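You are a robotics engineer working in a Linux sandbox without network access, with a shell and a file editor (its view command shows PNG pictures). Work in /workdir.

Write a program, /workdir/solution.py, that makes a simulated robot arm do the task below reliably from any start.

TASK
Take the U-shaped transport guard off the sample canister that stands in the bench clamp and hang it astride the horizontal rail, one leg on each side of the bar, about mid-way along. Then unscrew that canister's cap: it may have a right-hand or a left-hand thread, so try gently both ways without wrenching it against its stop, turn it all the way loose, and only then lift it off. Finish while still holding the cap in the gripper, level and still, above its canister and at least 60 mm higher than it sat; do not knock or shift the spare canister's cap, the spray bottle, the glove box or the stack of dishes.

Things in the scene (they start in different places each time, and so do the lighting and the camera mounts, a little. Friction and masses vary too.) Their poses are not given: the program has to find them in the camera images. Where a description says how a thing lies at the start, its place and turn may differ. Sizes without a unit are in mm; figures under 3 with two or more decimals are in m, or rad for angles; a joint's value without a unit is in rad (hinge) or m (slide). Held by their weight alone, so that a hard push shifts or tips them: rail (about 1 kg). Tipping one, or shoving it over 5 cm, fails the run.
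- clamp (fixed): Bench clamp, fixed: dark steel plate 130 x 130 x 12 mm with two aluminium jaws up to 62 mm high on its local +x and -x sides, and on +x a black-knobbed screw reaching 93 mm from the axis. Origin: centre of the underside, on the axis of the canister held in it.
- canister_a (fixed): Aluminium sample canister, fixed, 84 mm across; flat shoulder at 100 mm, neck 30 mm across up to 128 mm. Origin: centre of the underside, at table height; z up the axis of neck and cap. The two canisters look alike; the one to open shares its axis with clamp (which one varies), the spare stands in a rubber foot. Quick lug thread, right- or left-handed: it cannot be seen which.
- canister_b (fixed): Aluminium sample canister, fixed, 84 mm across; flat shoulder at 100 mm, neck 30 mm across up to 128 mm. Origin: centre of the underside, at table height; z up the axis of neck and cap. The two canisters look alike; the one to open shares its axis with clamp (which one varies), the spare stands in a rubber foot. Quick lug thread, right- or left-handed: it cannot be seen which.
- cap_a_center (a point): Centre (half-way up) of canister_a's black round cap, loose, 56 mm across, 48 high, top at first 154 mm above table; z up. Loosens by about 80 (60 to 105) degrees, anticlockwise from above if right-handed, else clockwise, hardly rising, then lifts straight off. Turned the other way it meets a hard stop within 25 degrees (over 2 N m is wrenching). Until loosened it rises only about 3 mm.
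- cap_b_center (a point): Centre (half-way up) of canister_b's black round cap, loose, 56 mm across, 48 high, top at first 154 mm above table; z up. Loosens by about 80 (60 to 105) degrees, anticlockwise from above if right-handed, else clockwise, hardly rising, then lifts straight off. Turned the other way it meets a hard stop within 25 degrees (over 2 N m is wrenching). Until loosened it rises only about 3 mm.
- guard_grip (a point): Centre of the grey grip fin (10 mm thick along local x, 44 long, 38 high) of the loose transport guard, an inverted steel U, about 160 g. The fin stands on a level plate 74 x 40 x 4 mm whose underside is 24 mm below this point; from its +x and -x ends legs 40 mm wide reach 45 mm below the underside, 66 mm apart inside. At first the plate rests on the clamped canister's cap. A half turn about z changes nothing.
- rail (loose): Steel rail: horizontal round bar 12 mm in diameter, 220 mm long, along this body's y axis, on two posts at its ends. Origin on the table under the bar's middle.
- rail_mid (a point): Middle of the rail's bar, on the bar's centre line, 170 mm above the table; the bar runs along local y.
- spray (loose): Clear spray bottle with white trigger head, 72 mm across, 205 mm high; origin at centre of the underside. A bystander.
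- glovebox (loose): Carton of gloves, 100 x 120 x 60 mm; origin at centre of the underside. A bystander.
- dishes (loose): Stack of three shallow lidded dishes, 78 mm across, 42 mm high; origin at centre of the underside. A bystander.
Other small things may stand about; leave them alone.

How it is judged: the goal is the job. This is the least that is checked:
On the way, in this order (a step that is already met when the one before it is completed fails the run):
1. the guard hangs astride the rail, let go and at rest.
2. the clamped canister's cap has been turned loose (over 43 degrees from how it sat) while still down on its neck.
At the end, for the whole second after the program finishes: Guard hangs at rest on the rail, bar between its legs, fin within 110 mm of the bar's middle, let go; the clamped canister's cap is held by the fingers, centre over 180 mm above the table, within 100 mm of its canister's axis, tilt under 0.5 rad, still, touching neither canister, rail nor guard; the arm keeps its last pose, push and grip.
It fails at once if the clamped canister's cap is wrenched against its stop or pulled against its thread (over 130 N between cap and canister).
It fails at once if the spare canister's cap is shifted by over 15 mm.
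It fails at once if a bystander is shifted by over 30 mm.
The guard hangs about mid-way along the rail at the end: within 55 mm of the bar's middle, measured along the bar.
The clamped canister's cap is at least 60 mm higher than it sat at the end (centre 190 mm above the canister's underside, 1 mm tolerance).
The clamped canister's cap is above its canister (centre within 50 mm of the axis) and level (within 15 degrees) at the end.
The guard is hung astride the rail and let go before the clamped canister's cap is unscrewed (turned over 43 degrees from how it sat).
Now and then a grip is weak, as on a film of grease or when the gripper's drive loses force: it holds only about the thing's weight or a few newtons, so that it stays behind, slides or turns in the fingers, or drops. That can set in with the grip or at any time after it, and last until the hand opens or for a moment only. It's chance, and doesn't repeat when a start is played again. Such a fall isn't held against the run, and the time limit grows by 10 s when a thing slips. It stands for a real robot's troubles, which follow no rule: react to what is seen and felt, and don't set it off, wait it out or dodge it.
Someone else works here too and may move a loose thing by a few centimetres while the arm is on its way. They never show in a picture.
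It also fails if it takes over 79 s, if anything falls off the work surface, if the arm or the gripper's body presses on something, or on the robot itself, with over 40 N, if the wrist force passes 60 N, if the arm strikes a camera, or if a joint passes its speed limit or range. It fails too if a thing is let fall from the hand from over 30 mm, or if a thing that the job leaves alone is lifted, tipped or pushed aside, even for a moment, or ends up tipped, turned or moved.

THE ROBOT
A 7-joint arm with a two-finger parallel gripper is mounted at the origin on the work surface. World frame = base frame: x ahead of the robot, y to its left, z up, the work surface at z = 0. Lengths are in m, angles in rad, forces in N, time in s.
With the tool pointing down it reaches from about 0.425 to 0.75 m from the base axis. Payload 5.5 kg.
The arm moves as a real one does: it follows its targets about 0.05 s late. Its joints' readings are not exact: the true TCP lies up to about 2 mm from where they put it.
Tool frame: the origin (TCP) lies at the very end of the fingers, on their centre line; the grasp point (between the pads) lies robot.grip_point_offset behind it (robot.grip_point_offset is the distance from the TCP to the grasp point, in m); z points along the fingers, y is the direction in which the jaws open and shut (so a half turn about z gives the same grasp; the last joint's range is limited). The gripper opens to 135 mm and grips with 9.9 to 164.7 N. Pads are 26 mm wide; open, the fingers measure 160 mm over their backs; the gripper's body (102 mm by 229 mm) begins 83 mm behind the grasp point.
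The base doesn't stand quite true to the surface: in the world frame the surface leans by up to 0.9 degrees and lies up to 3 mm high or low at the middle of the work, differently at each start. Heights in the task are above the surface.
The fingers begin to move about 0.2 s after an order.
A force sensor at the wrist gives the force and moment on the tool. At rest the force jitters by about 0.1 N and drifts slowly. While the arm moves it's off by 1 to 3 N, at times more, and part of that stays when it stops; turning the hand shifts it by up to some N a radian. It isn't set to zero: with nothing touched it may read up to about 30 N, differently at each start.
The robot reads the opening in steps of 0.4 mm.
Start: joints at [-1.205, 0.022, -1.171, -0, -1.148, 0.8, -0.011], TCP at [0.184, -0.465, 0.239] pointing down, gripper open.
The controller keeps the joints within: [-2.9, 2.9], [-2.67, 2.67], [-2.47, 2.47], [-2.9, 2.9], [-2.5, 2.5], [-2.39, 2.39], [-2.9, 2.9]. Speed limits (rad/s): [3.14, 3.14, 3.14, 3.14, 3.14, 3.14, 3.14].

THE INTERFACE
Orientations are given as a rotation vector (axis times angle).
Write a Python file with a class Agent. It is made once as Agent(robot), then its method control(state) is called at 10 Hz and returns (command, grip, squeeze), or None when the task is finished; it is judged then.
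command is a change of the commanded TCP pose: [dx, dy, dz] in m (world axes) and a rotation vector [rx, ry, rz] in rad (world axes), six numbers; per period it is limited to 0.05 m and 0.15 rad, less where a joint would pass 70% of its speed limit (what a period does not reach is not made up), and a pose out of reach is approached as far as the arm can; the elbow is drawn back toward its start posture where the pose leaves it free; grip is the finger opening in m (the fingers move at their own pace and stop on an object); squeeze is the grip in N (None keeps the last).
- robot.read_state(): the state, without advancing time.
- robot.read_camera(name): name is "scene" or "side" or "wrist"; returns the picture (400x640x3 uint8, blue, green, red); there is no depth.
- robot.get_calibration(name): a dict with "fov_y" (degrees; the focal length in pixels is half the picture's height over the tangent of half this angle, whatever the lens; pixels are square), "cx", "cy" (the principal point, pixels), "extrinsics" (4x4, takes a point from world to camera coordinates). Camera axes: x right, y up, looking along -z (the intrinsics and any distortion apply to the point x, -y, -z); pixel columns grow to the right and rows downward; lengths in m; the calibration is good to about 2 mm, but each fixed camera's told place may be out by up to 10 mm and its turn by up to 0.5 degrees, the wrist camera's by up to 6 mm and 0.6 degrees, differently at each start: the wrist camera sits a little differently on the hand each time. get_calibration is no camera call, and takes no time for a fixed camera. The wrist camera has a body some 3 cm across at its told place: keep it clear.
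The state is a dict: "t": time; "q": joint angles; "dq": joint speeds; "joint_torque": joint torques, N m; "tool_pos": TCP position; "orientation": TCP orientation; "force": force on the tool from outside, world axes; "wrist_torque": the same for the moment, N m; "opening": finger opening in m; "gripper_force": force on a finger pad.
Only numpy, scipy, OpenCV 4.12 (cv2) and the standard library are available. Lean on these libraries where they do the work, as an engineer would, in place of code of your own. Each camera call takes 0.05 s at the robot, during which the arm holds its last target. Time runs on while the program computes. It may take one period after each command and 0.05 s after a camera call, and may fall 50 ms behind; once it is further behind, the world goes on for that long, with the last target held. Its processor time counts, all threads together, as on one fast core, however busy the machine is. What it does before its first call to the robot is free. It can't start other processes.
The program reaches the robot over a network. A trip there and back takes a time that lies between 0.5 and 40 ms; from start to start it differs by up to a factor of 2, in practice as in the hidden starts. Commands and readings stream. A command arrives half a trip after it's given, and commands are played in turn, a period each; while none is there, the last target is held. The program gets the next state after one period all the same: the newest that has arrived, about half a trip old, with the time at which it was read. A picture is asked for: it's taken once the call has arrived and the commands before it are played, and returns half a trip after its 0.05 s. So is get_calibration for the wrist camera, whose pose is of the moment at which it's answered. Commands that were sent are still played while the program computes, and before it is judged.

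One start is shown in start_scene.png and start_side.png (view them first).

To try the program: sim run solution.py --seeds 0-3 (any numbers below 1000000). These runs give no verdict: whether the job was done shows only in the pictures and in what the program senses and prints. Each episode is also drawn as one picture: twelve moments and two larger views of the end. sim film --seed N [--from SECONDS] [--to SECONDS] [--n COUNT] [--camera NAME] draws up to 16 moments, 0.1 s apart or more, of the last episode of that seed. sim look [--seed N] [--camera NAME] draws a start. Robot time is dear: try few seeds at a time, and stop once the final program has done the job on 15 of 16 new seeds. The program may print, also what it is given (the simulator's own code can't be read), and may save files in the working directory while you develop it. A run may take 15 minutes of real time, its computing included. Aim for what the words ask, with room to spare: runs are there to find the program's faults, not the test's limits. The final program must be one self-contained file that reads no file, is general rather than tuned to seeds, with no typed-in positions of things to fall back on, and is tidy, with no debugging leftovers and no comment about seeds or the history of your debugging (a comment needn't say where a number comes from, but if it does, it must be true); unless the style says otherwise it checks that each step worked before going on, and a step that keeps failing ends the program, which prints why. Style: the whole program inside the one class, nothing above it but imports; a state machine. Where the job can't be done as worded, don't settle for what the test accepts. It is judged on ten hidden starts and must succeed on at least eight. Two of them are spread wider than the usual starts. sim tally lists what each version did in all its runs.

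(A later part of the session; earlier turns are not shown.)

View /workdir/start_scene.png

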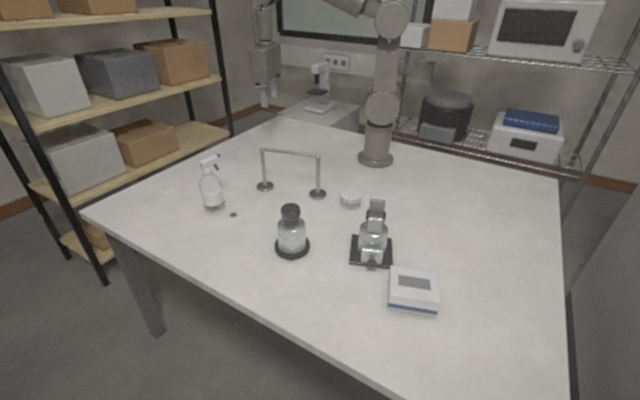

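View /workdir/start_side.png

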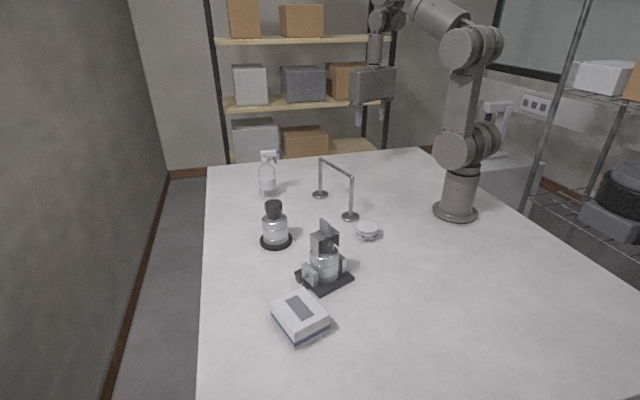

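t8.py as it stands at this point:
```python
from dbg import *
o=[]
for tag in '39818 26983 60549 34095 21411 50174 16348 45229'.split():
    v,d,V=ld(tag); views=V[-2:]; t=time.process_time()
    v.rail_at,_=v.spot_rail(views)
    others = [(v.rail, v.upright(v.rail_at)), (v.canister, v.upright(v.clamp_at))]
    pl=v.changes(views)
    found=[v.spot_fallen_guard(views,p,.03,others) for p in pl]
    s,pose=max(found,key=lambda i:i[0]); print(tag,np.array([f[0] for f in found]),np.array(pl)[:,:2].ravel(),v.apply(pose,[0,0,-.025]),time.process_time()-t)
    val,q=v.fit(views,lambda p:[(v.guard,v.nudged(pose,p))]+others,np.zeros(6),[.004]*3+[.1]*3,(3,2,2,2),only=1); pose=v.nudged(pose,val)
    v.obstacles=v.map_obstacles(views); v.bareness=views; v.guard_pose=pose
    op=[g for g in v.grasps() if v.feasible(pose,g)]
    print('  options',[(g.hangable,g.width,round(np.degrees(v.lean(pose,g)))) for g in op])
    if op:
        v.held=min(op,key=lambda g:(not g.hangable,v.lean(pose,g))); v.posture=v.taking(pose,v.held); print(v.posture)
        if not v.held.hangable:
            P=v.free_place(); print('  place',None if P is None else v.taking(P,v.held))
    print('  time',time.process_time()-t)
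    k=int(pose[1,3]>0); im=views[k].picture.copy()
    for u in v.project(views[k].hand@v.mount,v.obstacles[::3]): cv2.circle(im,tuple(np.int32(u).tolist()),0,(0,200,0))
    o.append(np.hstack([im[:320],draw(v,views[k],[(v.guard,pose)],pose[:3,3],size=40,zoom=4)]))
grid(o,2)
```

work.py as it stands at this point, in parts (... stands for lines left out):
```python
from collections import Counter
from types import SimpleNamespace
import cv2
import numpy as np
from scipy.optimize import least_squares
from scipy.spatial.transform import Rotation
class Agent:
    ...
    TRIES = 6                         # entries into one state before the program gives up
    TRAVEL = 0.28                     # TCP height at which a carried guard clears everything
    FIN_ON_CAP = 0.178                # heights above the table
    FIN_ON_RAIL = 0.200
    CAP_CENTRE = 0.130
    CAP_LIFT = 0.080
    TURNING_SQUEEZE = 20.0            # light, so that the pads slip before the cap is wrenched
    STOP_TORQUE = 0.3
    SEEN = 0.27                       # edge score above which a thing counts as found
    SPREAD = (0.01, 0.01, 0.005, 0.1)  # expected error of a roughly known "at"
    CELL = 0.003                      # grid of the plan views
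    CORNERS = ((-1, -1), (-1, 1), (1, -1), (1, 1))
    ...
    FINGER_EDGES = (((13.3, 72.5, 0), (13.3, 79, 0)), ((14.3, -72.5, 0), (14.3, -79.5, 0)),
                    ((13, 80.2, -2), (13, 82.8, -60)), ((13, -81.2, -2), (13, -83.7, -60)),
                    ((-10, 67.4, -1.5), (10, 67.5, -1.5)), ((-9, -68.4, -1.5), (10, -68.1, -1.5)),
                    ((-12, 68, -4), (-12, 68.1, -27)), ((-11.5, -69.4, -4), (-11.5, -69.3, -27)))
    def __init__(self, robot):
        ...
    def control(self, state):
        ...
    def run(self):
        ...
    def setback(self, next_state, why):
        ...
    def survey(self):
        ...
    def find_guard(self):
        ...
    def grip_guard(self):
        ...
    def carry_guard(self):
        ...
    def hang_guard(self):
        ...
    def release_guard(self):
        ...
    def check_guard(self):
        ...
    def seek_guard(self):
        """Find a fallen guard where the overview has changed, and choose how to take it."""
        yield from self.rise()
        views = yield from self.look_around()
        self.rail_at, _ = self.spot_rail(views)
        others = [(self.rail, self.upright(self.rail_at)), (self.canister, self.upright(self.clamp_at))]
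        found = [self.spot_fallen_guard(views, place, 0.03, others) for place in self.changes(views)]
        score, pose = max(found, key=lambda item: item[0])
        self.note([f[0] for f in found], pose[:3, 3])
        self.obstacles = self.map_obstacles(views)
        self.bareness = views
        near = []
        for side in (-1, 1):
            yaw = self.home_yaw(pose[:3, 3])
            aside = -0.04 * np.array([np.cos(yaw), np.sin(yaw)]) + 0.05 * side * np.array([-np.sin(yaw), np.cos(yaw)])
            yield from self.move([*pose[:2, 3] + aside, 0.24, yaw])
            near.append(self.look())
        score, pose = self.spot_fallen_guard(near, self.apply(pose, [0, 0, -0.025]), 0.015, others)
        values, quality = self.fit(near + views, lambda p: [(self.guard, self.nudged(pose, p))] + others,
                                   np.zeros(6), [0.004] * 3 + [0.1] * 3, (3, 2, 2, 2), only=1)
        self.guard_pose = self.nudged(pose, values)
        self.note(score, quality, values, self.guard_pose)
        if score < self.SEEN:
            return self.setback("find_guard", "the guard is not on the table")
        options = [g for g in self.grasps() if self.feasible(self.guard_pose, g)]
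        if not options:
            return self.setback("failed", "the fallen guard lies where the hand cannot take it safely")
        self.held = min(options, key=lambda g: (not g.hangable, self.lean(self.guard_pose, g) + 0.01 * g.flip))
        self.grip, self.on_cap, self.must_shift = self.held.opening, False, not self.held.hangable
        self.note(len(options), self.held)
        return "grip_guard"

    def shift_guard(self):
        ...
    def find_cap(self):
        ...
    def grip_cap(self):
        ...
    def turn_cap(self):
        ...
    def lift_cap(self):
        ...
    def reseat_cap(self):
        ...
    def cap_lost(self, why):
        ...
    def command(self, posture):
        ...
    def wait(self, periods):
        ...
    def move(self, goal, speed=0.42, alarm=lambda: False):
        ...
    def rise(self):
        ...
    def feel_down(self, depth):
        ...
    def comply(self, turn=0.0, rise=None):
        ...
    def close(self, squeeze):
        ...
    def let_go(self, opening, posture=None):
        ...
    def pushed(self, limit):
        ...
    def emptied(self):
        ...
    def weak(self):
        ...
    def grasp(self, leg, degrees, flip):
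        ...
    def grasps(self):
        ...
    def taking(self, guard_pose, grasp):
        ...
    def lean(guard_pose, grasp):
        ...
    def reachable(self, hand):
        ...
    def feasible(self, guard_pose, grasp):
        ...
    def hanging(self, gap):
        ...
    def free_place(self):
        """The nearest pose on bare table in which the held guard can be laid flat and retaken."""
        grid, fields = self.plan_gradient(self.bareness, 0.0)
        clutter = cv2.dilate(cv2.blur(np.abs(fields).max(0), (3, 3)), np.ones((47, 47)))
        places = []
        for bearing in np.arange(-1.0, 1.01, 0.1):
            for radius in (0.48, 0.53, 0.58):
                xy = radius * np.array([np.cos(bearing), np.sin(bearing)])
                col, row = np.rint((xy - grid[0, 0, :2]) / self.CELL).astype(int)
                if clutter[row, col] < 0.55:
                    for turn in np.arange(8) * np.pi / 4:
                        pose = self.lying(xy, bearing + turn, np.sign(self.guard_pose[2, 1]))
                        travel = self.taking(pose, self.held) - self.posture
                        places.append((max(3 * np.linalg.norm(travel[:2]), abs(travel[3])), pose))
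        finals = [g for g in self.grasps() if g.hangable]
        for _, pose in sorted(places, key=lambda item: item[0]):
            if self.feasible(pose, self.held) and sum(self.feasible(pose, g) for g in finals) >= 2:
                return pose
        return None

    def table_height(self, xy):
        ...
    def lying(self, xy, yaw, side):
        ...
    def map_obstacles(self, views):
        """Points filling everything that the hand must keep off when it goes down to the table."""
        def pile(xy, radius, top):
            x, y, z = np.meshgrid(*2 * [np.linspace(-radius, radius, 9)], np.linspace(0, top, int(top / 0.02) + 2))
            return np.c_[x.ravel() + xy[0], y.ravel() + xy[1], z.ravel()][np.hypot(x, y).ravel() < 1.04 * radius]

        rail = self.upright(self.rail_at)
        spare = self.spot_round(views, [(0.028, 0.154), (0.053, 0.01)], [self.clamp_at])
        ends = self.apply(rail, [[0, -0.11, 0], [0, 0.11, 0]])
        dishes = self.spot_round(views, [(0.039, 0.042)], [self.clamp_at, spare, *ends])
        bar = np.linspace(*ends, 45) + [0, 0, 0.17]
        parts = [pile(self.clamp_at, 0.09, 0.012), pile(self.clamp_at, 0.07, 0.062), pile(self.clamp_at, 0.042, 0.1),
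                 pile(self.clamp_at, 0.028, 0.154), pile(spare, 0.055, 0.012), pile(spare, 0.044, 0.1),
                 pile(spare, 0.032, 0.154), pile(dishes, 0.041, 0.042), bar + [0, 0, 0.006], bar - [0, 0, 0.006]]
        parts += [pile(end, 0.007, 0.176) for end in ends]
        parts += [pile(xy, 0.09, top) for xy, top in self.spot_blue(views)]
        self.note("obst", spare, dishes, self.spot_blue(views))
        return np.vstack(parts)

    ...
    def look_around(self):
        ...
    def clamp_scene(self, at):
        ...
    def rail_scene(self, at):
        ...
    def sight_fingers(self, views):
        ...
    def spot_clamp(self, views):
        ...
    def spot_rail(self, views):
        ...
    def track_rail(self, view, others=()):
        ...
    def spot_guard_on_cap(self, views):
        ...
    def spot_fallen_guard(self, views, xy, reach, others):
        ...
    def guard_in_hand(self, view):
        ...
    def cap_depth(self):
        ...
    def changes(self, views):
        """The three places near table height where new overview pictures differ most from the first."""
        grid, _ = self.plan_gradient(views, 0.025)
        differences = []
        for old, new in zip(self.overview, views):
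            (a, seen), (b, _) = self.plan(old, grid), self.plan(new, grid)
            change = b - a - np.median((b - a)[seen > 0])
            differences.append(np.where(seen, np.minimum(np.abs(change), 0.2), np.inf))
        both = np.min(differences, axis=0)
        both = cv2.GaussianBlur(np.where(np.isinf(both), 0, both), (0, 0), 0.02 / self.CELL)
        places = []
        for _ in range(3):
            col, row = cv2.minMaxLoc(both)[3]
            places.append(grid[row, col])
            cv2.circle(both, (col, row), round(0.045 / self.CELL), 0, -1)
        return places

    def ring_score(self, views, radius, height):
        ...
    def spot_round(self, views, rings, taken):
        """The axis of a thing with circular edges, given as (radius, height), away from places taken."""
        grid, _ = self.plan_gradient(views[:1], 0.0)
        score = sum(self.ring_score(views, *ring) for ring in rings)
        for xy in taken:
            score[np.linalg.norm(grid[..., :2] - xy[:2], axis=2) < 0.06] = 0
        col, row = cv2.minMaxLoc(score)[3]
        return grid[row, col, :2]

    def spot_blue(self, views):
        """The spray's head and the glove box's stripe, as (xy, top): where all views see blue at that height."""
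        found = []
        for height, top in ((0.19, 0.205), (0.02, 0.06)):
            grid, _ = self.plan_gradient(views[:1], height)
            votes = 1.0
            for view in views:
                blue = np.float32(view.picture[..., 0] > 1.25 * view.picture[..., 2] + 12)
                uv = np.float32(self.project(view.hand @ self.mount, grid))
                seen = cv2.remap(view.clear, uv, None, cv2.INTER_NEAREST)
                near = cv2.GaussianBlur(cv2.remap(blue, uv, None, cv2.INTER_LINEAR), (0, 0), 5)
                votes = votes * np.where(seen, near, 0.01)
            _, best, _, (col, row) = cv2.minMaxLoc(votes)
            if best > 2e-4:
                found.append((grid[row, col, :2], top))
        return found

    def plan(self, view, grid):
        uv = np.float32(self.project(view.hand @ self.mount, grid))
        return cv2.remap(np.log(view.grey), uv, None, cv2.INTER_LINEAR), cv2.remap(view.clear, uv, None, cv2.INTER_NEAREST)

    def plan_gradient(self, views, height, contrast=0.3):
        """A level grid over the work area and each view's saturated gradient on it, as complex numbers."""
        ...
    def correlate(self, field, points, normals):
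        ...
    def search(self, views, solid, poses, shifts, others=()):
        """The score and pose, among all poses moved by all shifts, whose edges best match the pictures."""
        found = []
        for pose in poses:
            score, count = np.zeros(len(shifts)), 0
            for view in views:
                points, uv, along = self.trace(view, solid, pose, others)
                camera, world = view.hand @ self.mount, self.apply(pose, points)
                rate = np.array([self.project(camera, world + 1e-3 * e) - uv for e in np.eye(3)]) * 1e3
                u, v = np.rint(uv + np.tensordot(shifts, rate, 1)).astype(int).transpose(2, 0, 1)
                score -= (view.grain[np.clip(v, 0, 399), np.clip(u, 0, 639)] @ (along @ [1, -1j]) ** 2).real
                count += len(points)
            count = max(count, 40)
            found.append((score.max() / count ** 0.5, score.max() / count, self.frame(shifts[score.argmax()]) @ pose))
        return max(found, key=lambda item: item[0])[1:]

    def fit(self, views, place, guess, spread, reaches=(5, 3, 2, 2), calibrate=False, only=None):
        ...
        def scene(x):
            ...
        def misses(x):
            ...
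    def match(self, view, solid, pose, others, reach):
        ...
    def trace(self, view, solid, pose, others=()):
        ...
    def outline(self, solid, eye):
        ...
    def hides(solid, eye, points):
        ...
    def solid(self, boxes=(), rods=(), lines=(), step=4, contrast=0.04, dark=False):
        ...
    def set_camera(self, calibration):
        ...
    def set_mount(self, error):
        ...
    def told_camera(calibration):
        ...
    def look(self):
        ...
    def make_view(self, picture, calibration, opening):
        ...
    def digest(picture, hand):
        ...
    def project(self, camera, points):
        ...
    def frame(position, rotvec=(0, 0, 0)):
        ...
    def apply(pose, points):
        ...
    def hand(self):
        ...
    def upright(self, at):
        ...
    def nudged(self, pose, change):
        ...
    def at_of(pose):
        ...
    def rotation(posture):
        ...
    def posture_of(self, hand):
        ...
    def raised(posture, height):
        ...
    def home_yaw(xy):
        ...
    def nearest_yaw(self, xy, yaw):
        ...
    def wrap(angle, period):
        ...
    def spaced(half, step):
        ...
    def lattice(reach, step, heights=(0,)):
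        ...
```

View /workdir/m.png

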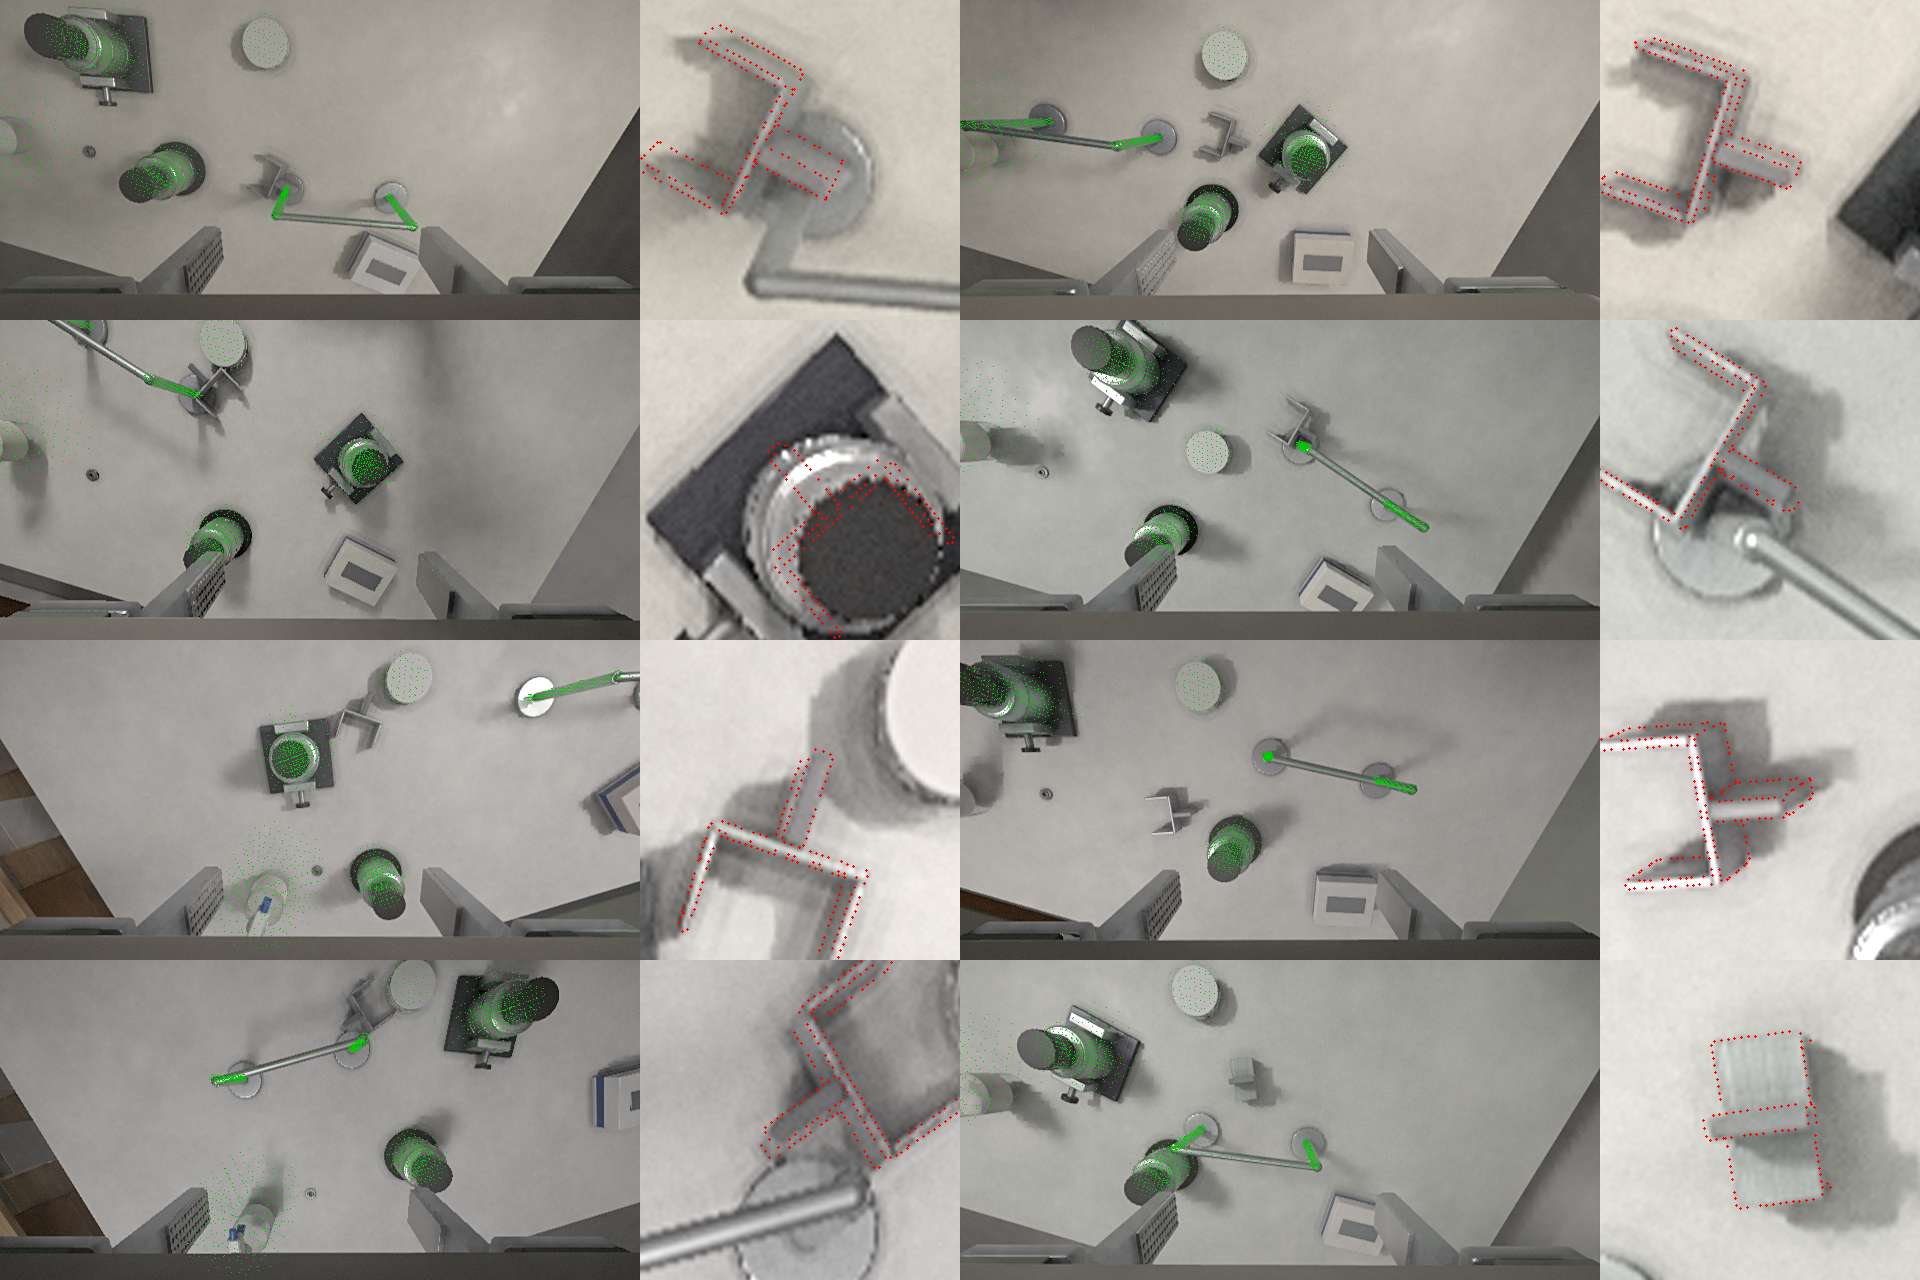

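```bash
cd /workdir; python3 - <<'E'
s=open('work.py').read()
a=s.index("    def spot_blue");b=s.index("    def plan(self")
s=s[:a]+'''    def spot_blue(self, views, height, combine):
        """Where the views show blue at a height: the spray's head and the glove box's stripe are blue."""
        grid, _ = self.plan_gradient([], height)
        votes = []
        for view in views:
            blue = np.float32(view.picture[..., 0] > 1.25 * view.picture[..., 2] + 12)
            uv = np.float32(self.project(view.hand @ self.mount, grid))
            near = cv2.GaussianBlur(cv2.remap(blue, uv, None, cv2.INTER_LINEAR), (0, 0), 4)
            votes.append(np.where(cv2.remap(view.clear, uv, None, cv2.INTER_NEAREST), near, np.nan))
        centres = cv2.connectedComponentsWithStats(np.uint8(combine.reduce(votes) > 0.03))[3][1:]
        return grid[0, 0, :2] + centres * self.CELL

'''+s[b:]
s=s.replace("""        parts += [pile(xy, 0.09, top) for xy, top in self.spot_blue(views)]
        self.note("obst", spare, dishes, self.spot_blue(views))
""","""        parts += [pile(xy, 0.08, 0.205) for xy in self.spot_blue(views, 0.19, np.fmin)]
        parts += [pile(xy, 0.07, 0.06) for xy in self.spot_blue(views, 0.02, np.fmax)]
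        self.note("obst", spare, dishes)
""")
s=s.replace("self.plan_gradient(views[:1], 0.0)","self.plan_gradient([], 0.0)").replace("grid, _ = self.plan_gradient(views, 0.025)","grid, _ = self.plan_gradient([], 0.025)")
s=s.replace("""        both = cv2.GaussianBlur(np.where(np.isinf(both), 0, both), (0, 0), 0.02 / self.CELL)
""","""        both[np.isinf(both) | (np.linalg.norm(grid[..., :2] - self.clamp_at[:2], axis=2) < 0.06)] = 0
        both = cv2.GaussianBlur(both, (0, 0), 0.02 / self.CELL)
""")
s=s.replace("""            found.append((score.max() / count ** 0.5, score.max() / count, self.frame(shifts[score.argmax()]) @ pose))""","""            found.append((score.max() / count ** 0.5, score.max() / count, self.frame(shifts[score.argmax()]) @ pose))""")
s=s.replace("""        self.obstacles = self.map_obstacles(views)
        self.bareness = views
""","""        self.latest_overview = views
""").replace("self.bareness","self.latest_overview")
s=s.replace("""        options = [g for g in self.grasps() if self.feasible(self.guard_pose, g)]
""","""        self.obstacles = self.map_obstacles(views)
        options = [g for g in self.grasps() if self.feasible(self.guard_pose, g)]
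""")
open('work.py','w').write(s)
E
cat work.py tail.py > dev.py; sed -i 's/v.bareness/v.latest_overview/' t8.py; OMP_NUM_THREADS=1 python3 t8.py | grep -v obst | cut -c1-200; sim run dev.py --seeds 5-6
```

```text
39818 [0.3719 0.2541 0.1719] [0.59  0.109 0.632 0.091 0.551 0.085] [0.596  0.118  0.0285] 1.883518972
  options [(False, 0.004, 20), (False, 0.004, 20), (False, 0.004, 20)]
[ 0.6269  0.0876  0.0281  1.3916 -0.3484  0.0274]
  place [ 0.426   0.24    0.0237  1.3854 -0.3491 -0.    ]
  time 2.067512082
26983 [0.4529 0.3128 0.3366] [0.515 0.082 0.554 0.058 0.482 0.049] [0.515  0.082  0.0221] 1.8104568270000003
  options [(False, 0.004, 27), (False, 0.004, 2), (False, 0.004, 2)]
[0.4802 0.0579 0.0236 1.5641 0.0387 0.0113]
  place [ 0.328   0.3018  0.0226  2.3708 -0.     -0.    ]
  time 2.0165595950000004
60549 [0.4366 0.2812 0.2652] [ 0.428 -0.053  0.473 -0.056  0.404 -0.014] [ 0.431  -0.059   0.0189] 1.6672077210000005
  options [(False, 0.004, 20), (False, 0.004, 20), (False, 0.004, 35), (False, 0.004, 35), (False, 0.004, 20), (False, 0.004, 20), (False, 0.004, 35), (False, 0.004, 35), (False, 0.004, 50), (False, 0
[ 0.4093 -0.0214  0.018   4.2653 -0.3472  0.066 ]
  place [ 0.2615 -0.3609  0.0228  3.7124 -0.3491 -0.    ]
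  time 1.8788026010000003
34095 [0.4493 0.2596 0.4255] [0.407 0.217 0.383 0.178 0.446 0.193] [0.422  0.193  0.0251] 1.527832256
  options [(False, 0.004, 23), (False, 0.004, 23), (False, 0.004, 38), (False, 0.004, 38)]
[ 0.4528  0.1634  0.021   1.3961 -0.4016  0.0021]
  place [ 0.2989  0.3869  0.0202  1.7854 -0.3491 -0.    ]
  time 1.6931978189999999
21411 [0.4142 0.2388 0.239 ] [ 0.407 -0.071  0.452 -0.065  0.404 -0.116] [ 0.413  -0.074   0.0205] 1.6915025399999983
  options [(False, 0.01, 5)]
[ 0.3934 -0.0576  0.0138  2.4883 -0.0844 -0.0054]
  place [ 0.5619 -0.0393  0.0116  2.2562 -0.     -0.    ]
  time 1.8447616589999996
50174 [0.4929 0.4981 0.4369] [ 0.605  0.01   0.65   0.004  0.587 -0.032] [ 0.62   -0.002   0.0231] 1.6925709609999995
  options [(False, 0.004, 3), (False, 0.004, 3), (False, 0.004, 23), (False, 0.004, 23), (False, 0.004, 38), (False, 0.004, 38), (False, 0.004, 3), (False, 0.004, 3), (False, 0.004, 23), (False, 0.004
[ 0.6635 -0.0097  0.0192  1.9883 -0.0445  0.0414]
  place [ 0.4846 -0.1761  0.0236  1.2708 -0.     -0.    ]
  time 1.8731696729999996
16348 [0.4242 0.2719 0.2857] [ 0.374 -0.047  0.332 -0.029  0.392 -0.005] [ 0.371  -0.044   0.0184] 1.6656989310000014
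  options []
  time 1.7832000860000008
45229 [0.32   0.2167 0.1707] [0.476 0.124 0.587 0.265 0.437 0.1  ] [0.473  0.103  0.0487] 1.531493009
  options [(True, 0.01, 49), (True, 0.01, 49)]
[ 0.4744  0.0975  0.0691  5.1716 -0.8622  0.0109]
  time 1.6522974749999992
seed 5: ran (36.92 s, 2.03 s of it while the program computed)
  peaks (forces smoothed over 0.04 s; joint_speed as a share of its limit): {'wrist_N': 24.65, 'joint_speed': 0.41}
  printed:
    tag 16583
    0.0 ['survey']
       4.0 0.7684 0.6009 0.4929 [ 0.5491 -0.2431 -0.0017  1.3612] [ 0.5149  0.3343  0.0008 -0.2636]
    4.0 ['find_guard']
       8.8 0.4383 0.5218 [ 0.5481 -0.2425 -0.0052  1.3586  0.5481 -0.2504  0.1728 -0.8147] [-0.6621  0.5322 -0.3715 -0.5928 -0.1545  0.1828]
    8.8 ['grip_guard']
       10.8 True 0.5199 0.001
    13.1 ['carry_guard']
       16.0 inhand 0.7342 0.7342
       16.0 rail 0.8219
       16.0 False [-0.0006  0.0018  0.0786]
    16.0 ['hang_guard']
       16.8 inhand 0.7487 0.7487
       16.8 rail 0.804
       16.8 False [-0.0012  0.0022  0.0577]
       18.5 inhand 0.7466 0.7466
       18.5 rail 0.7682
       18.5 True [ 0.0007 -0.0006  0.0031]
    18.5 ['release_guard']
    20.1 ['check_guard']
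       20.9 rail 0.6085
       20.9 0.5085 [ 0.     -0.0035  0.2   ] 0.0
    20.9 ['find_cap']
       24.4 0.6569 0.342 [-0.0002 -0.0021  0.1296]
    24.4 ['grip_cap']
    26.5 ['turn_cap']
       32.8 stop 1 126.681
       33.2 depth 0.4135 -0.011
    33.2 ['lift_cap']
       34.5 depth 0.5016 -0.009
       35.5 depth 0.5995 -0.009
       35.5 -0.011 0.002 [ 0.5488 -0.2437  0.1987]
    35.5 s: done; the guard hangs on the rail and the cap is held up
seed 6: ran (35.99 s, 1.97 s of it while the program computed)
  peaks (forces smoothed over 0.04 s; joint_speed as a share of its limit): {'wrist_N': 22.25, 'joint_speed': 0.47}
  printed:
    tag 39115
    0.0 ['survey']
       4.0 0.8722 0.6345 0.4377 [0.4311 0.1254 0.0014 1.4465] [ 0.4633 -0.2422  0.0004 -0.1044]
    4.0 ['find_guard']
       7.4 0.442 0.5304 [ 0.4297  0.1245  0.0014  1.4458  0.4296  0.1238  0.1798 -0.3544] [-0.7179 -0.8337  0.9335  0.113  -0.073   1.1461]
    7.4 ['grip_guard']
       9.4 True 0.5667 0.0
    11.5 ['carry_guard']
       13.5 inhand 0.6854 0.6854
       13.5 rail 0.7521
       13.5 False [-0.0028 -0.0009  0.0784]
    13.5 ['hang_guard']
       14.3 inhand 0.6827 0.6827
       14.3 rail 0.7989
       14.3 False [ 0.002  -0.004   0.0574]
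       16.6 inhand 0.689 0.689
       16.6 rail 0.7528
       16.6 True [ 0.0004  0.0022 -0.002 ]
    16.6 ['release_guard']
    18.2 ['check_guard']
       19.0 rail 0.5582
       19.0 0.4803 [-0.     -0.0005  0.2   ] 0.0
    19.0 ['find_cap']
       22.5 0.7335 0.4105 [ 0.0005 -0.0001  0.1298]
    22.5 ['grip_cap']
    24.4 ['turn_cap']
       25.1 stop 1 8.8236
    25.5 ['turn_cap']
       31.7 stop -1 131.15
       32.1 depth 0.7847 -0.007
    32.1 ['lift_cap']
       33.6 depth 0.7717 -0.008
       34.6 depth 0.8042 -0.007
       34.6 -0.007 0.0 [0.4302 0.1243 0.2042]
    34.6 s: done; the guard hangs on the rail and the cap is held up
seed 5 drawn, picture: /workdir/pics/film_34_5.png
seed 6 drawn, picture: /workdir/pics/film_34_6.png
2 run
```

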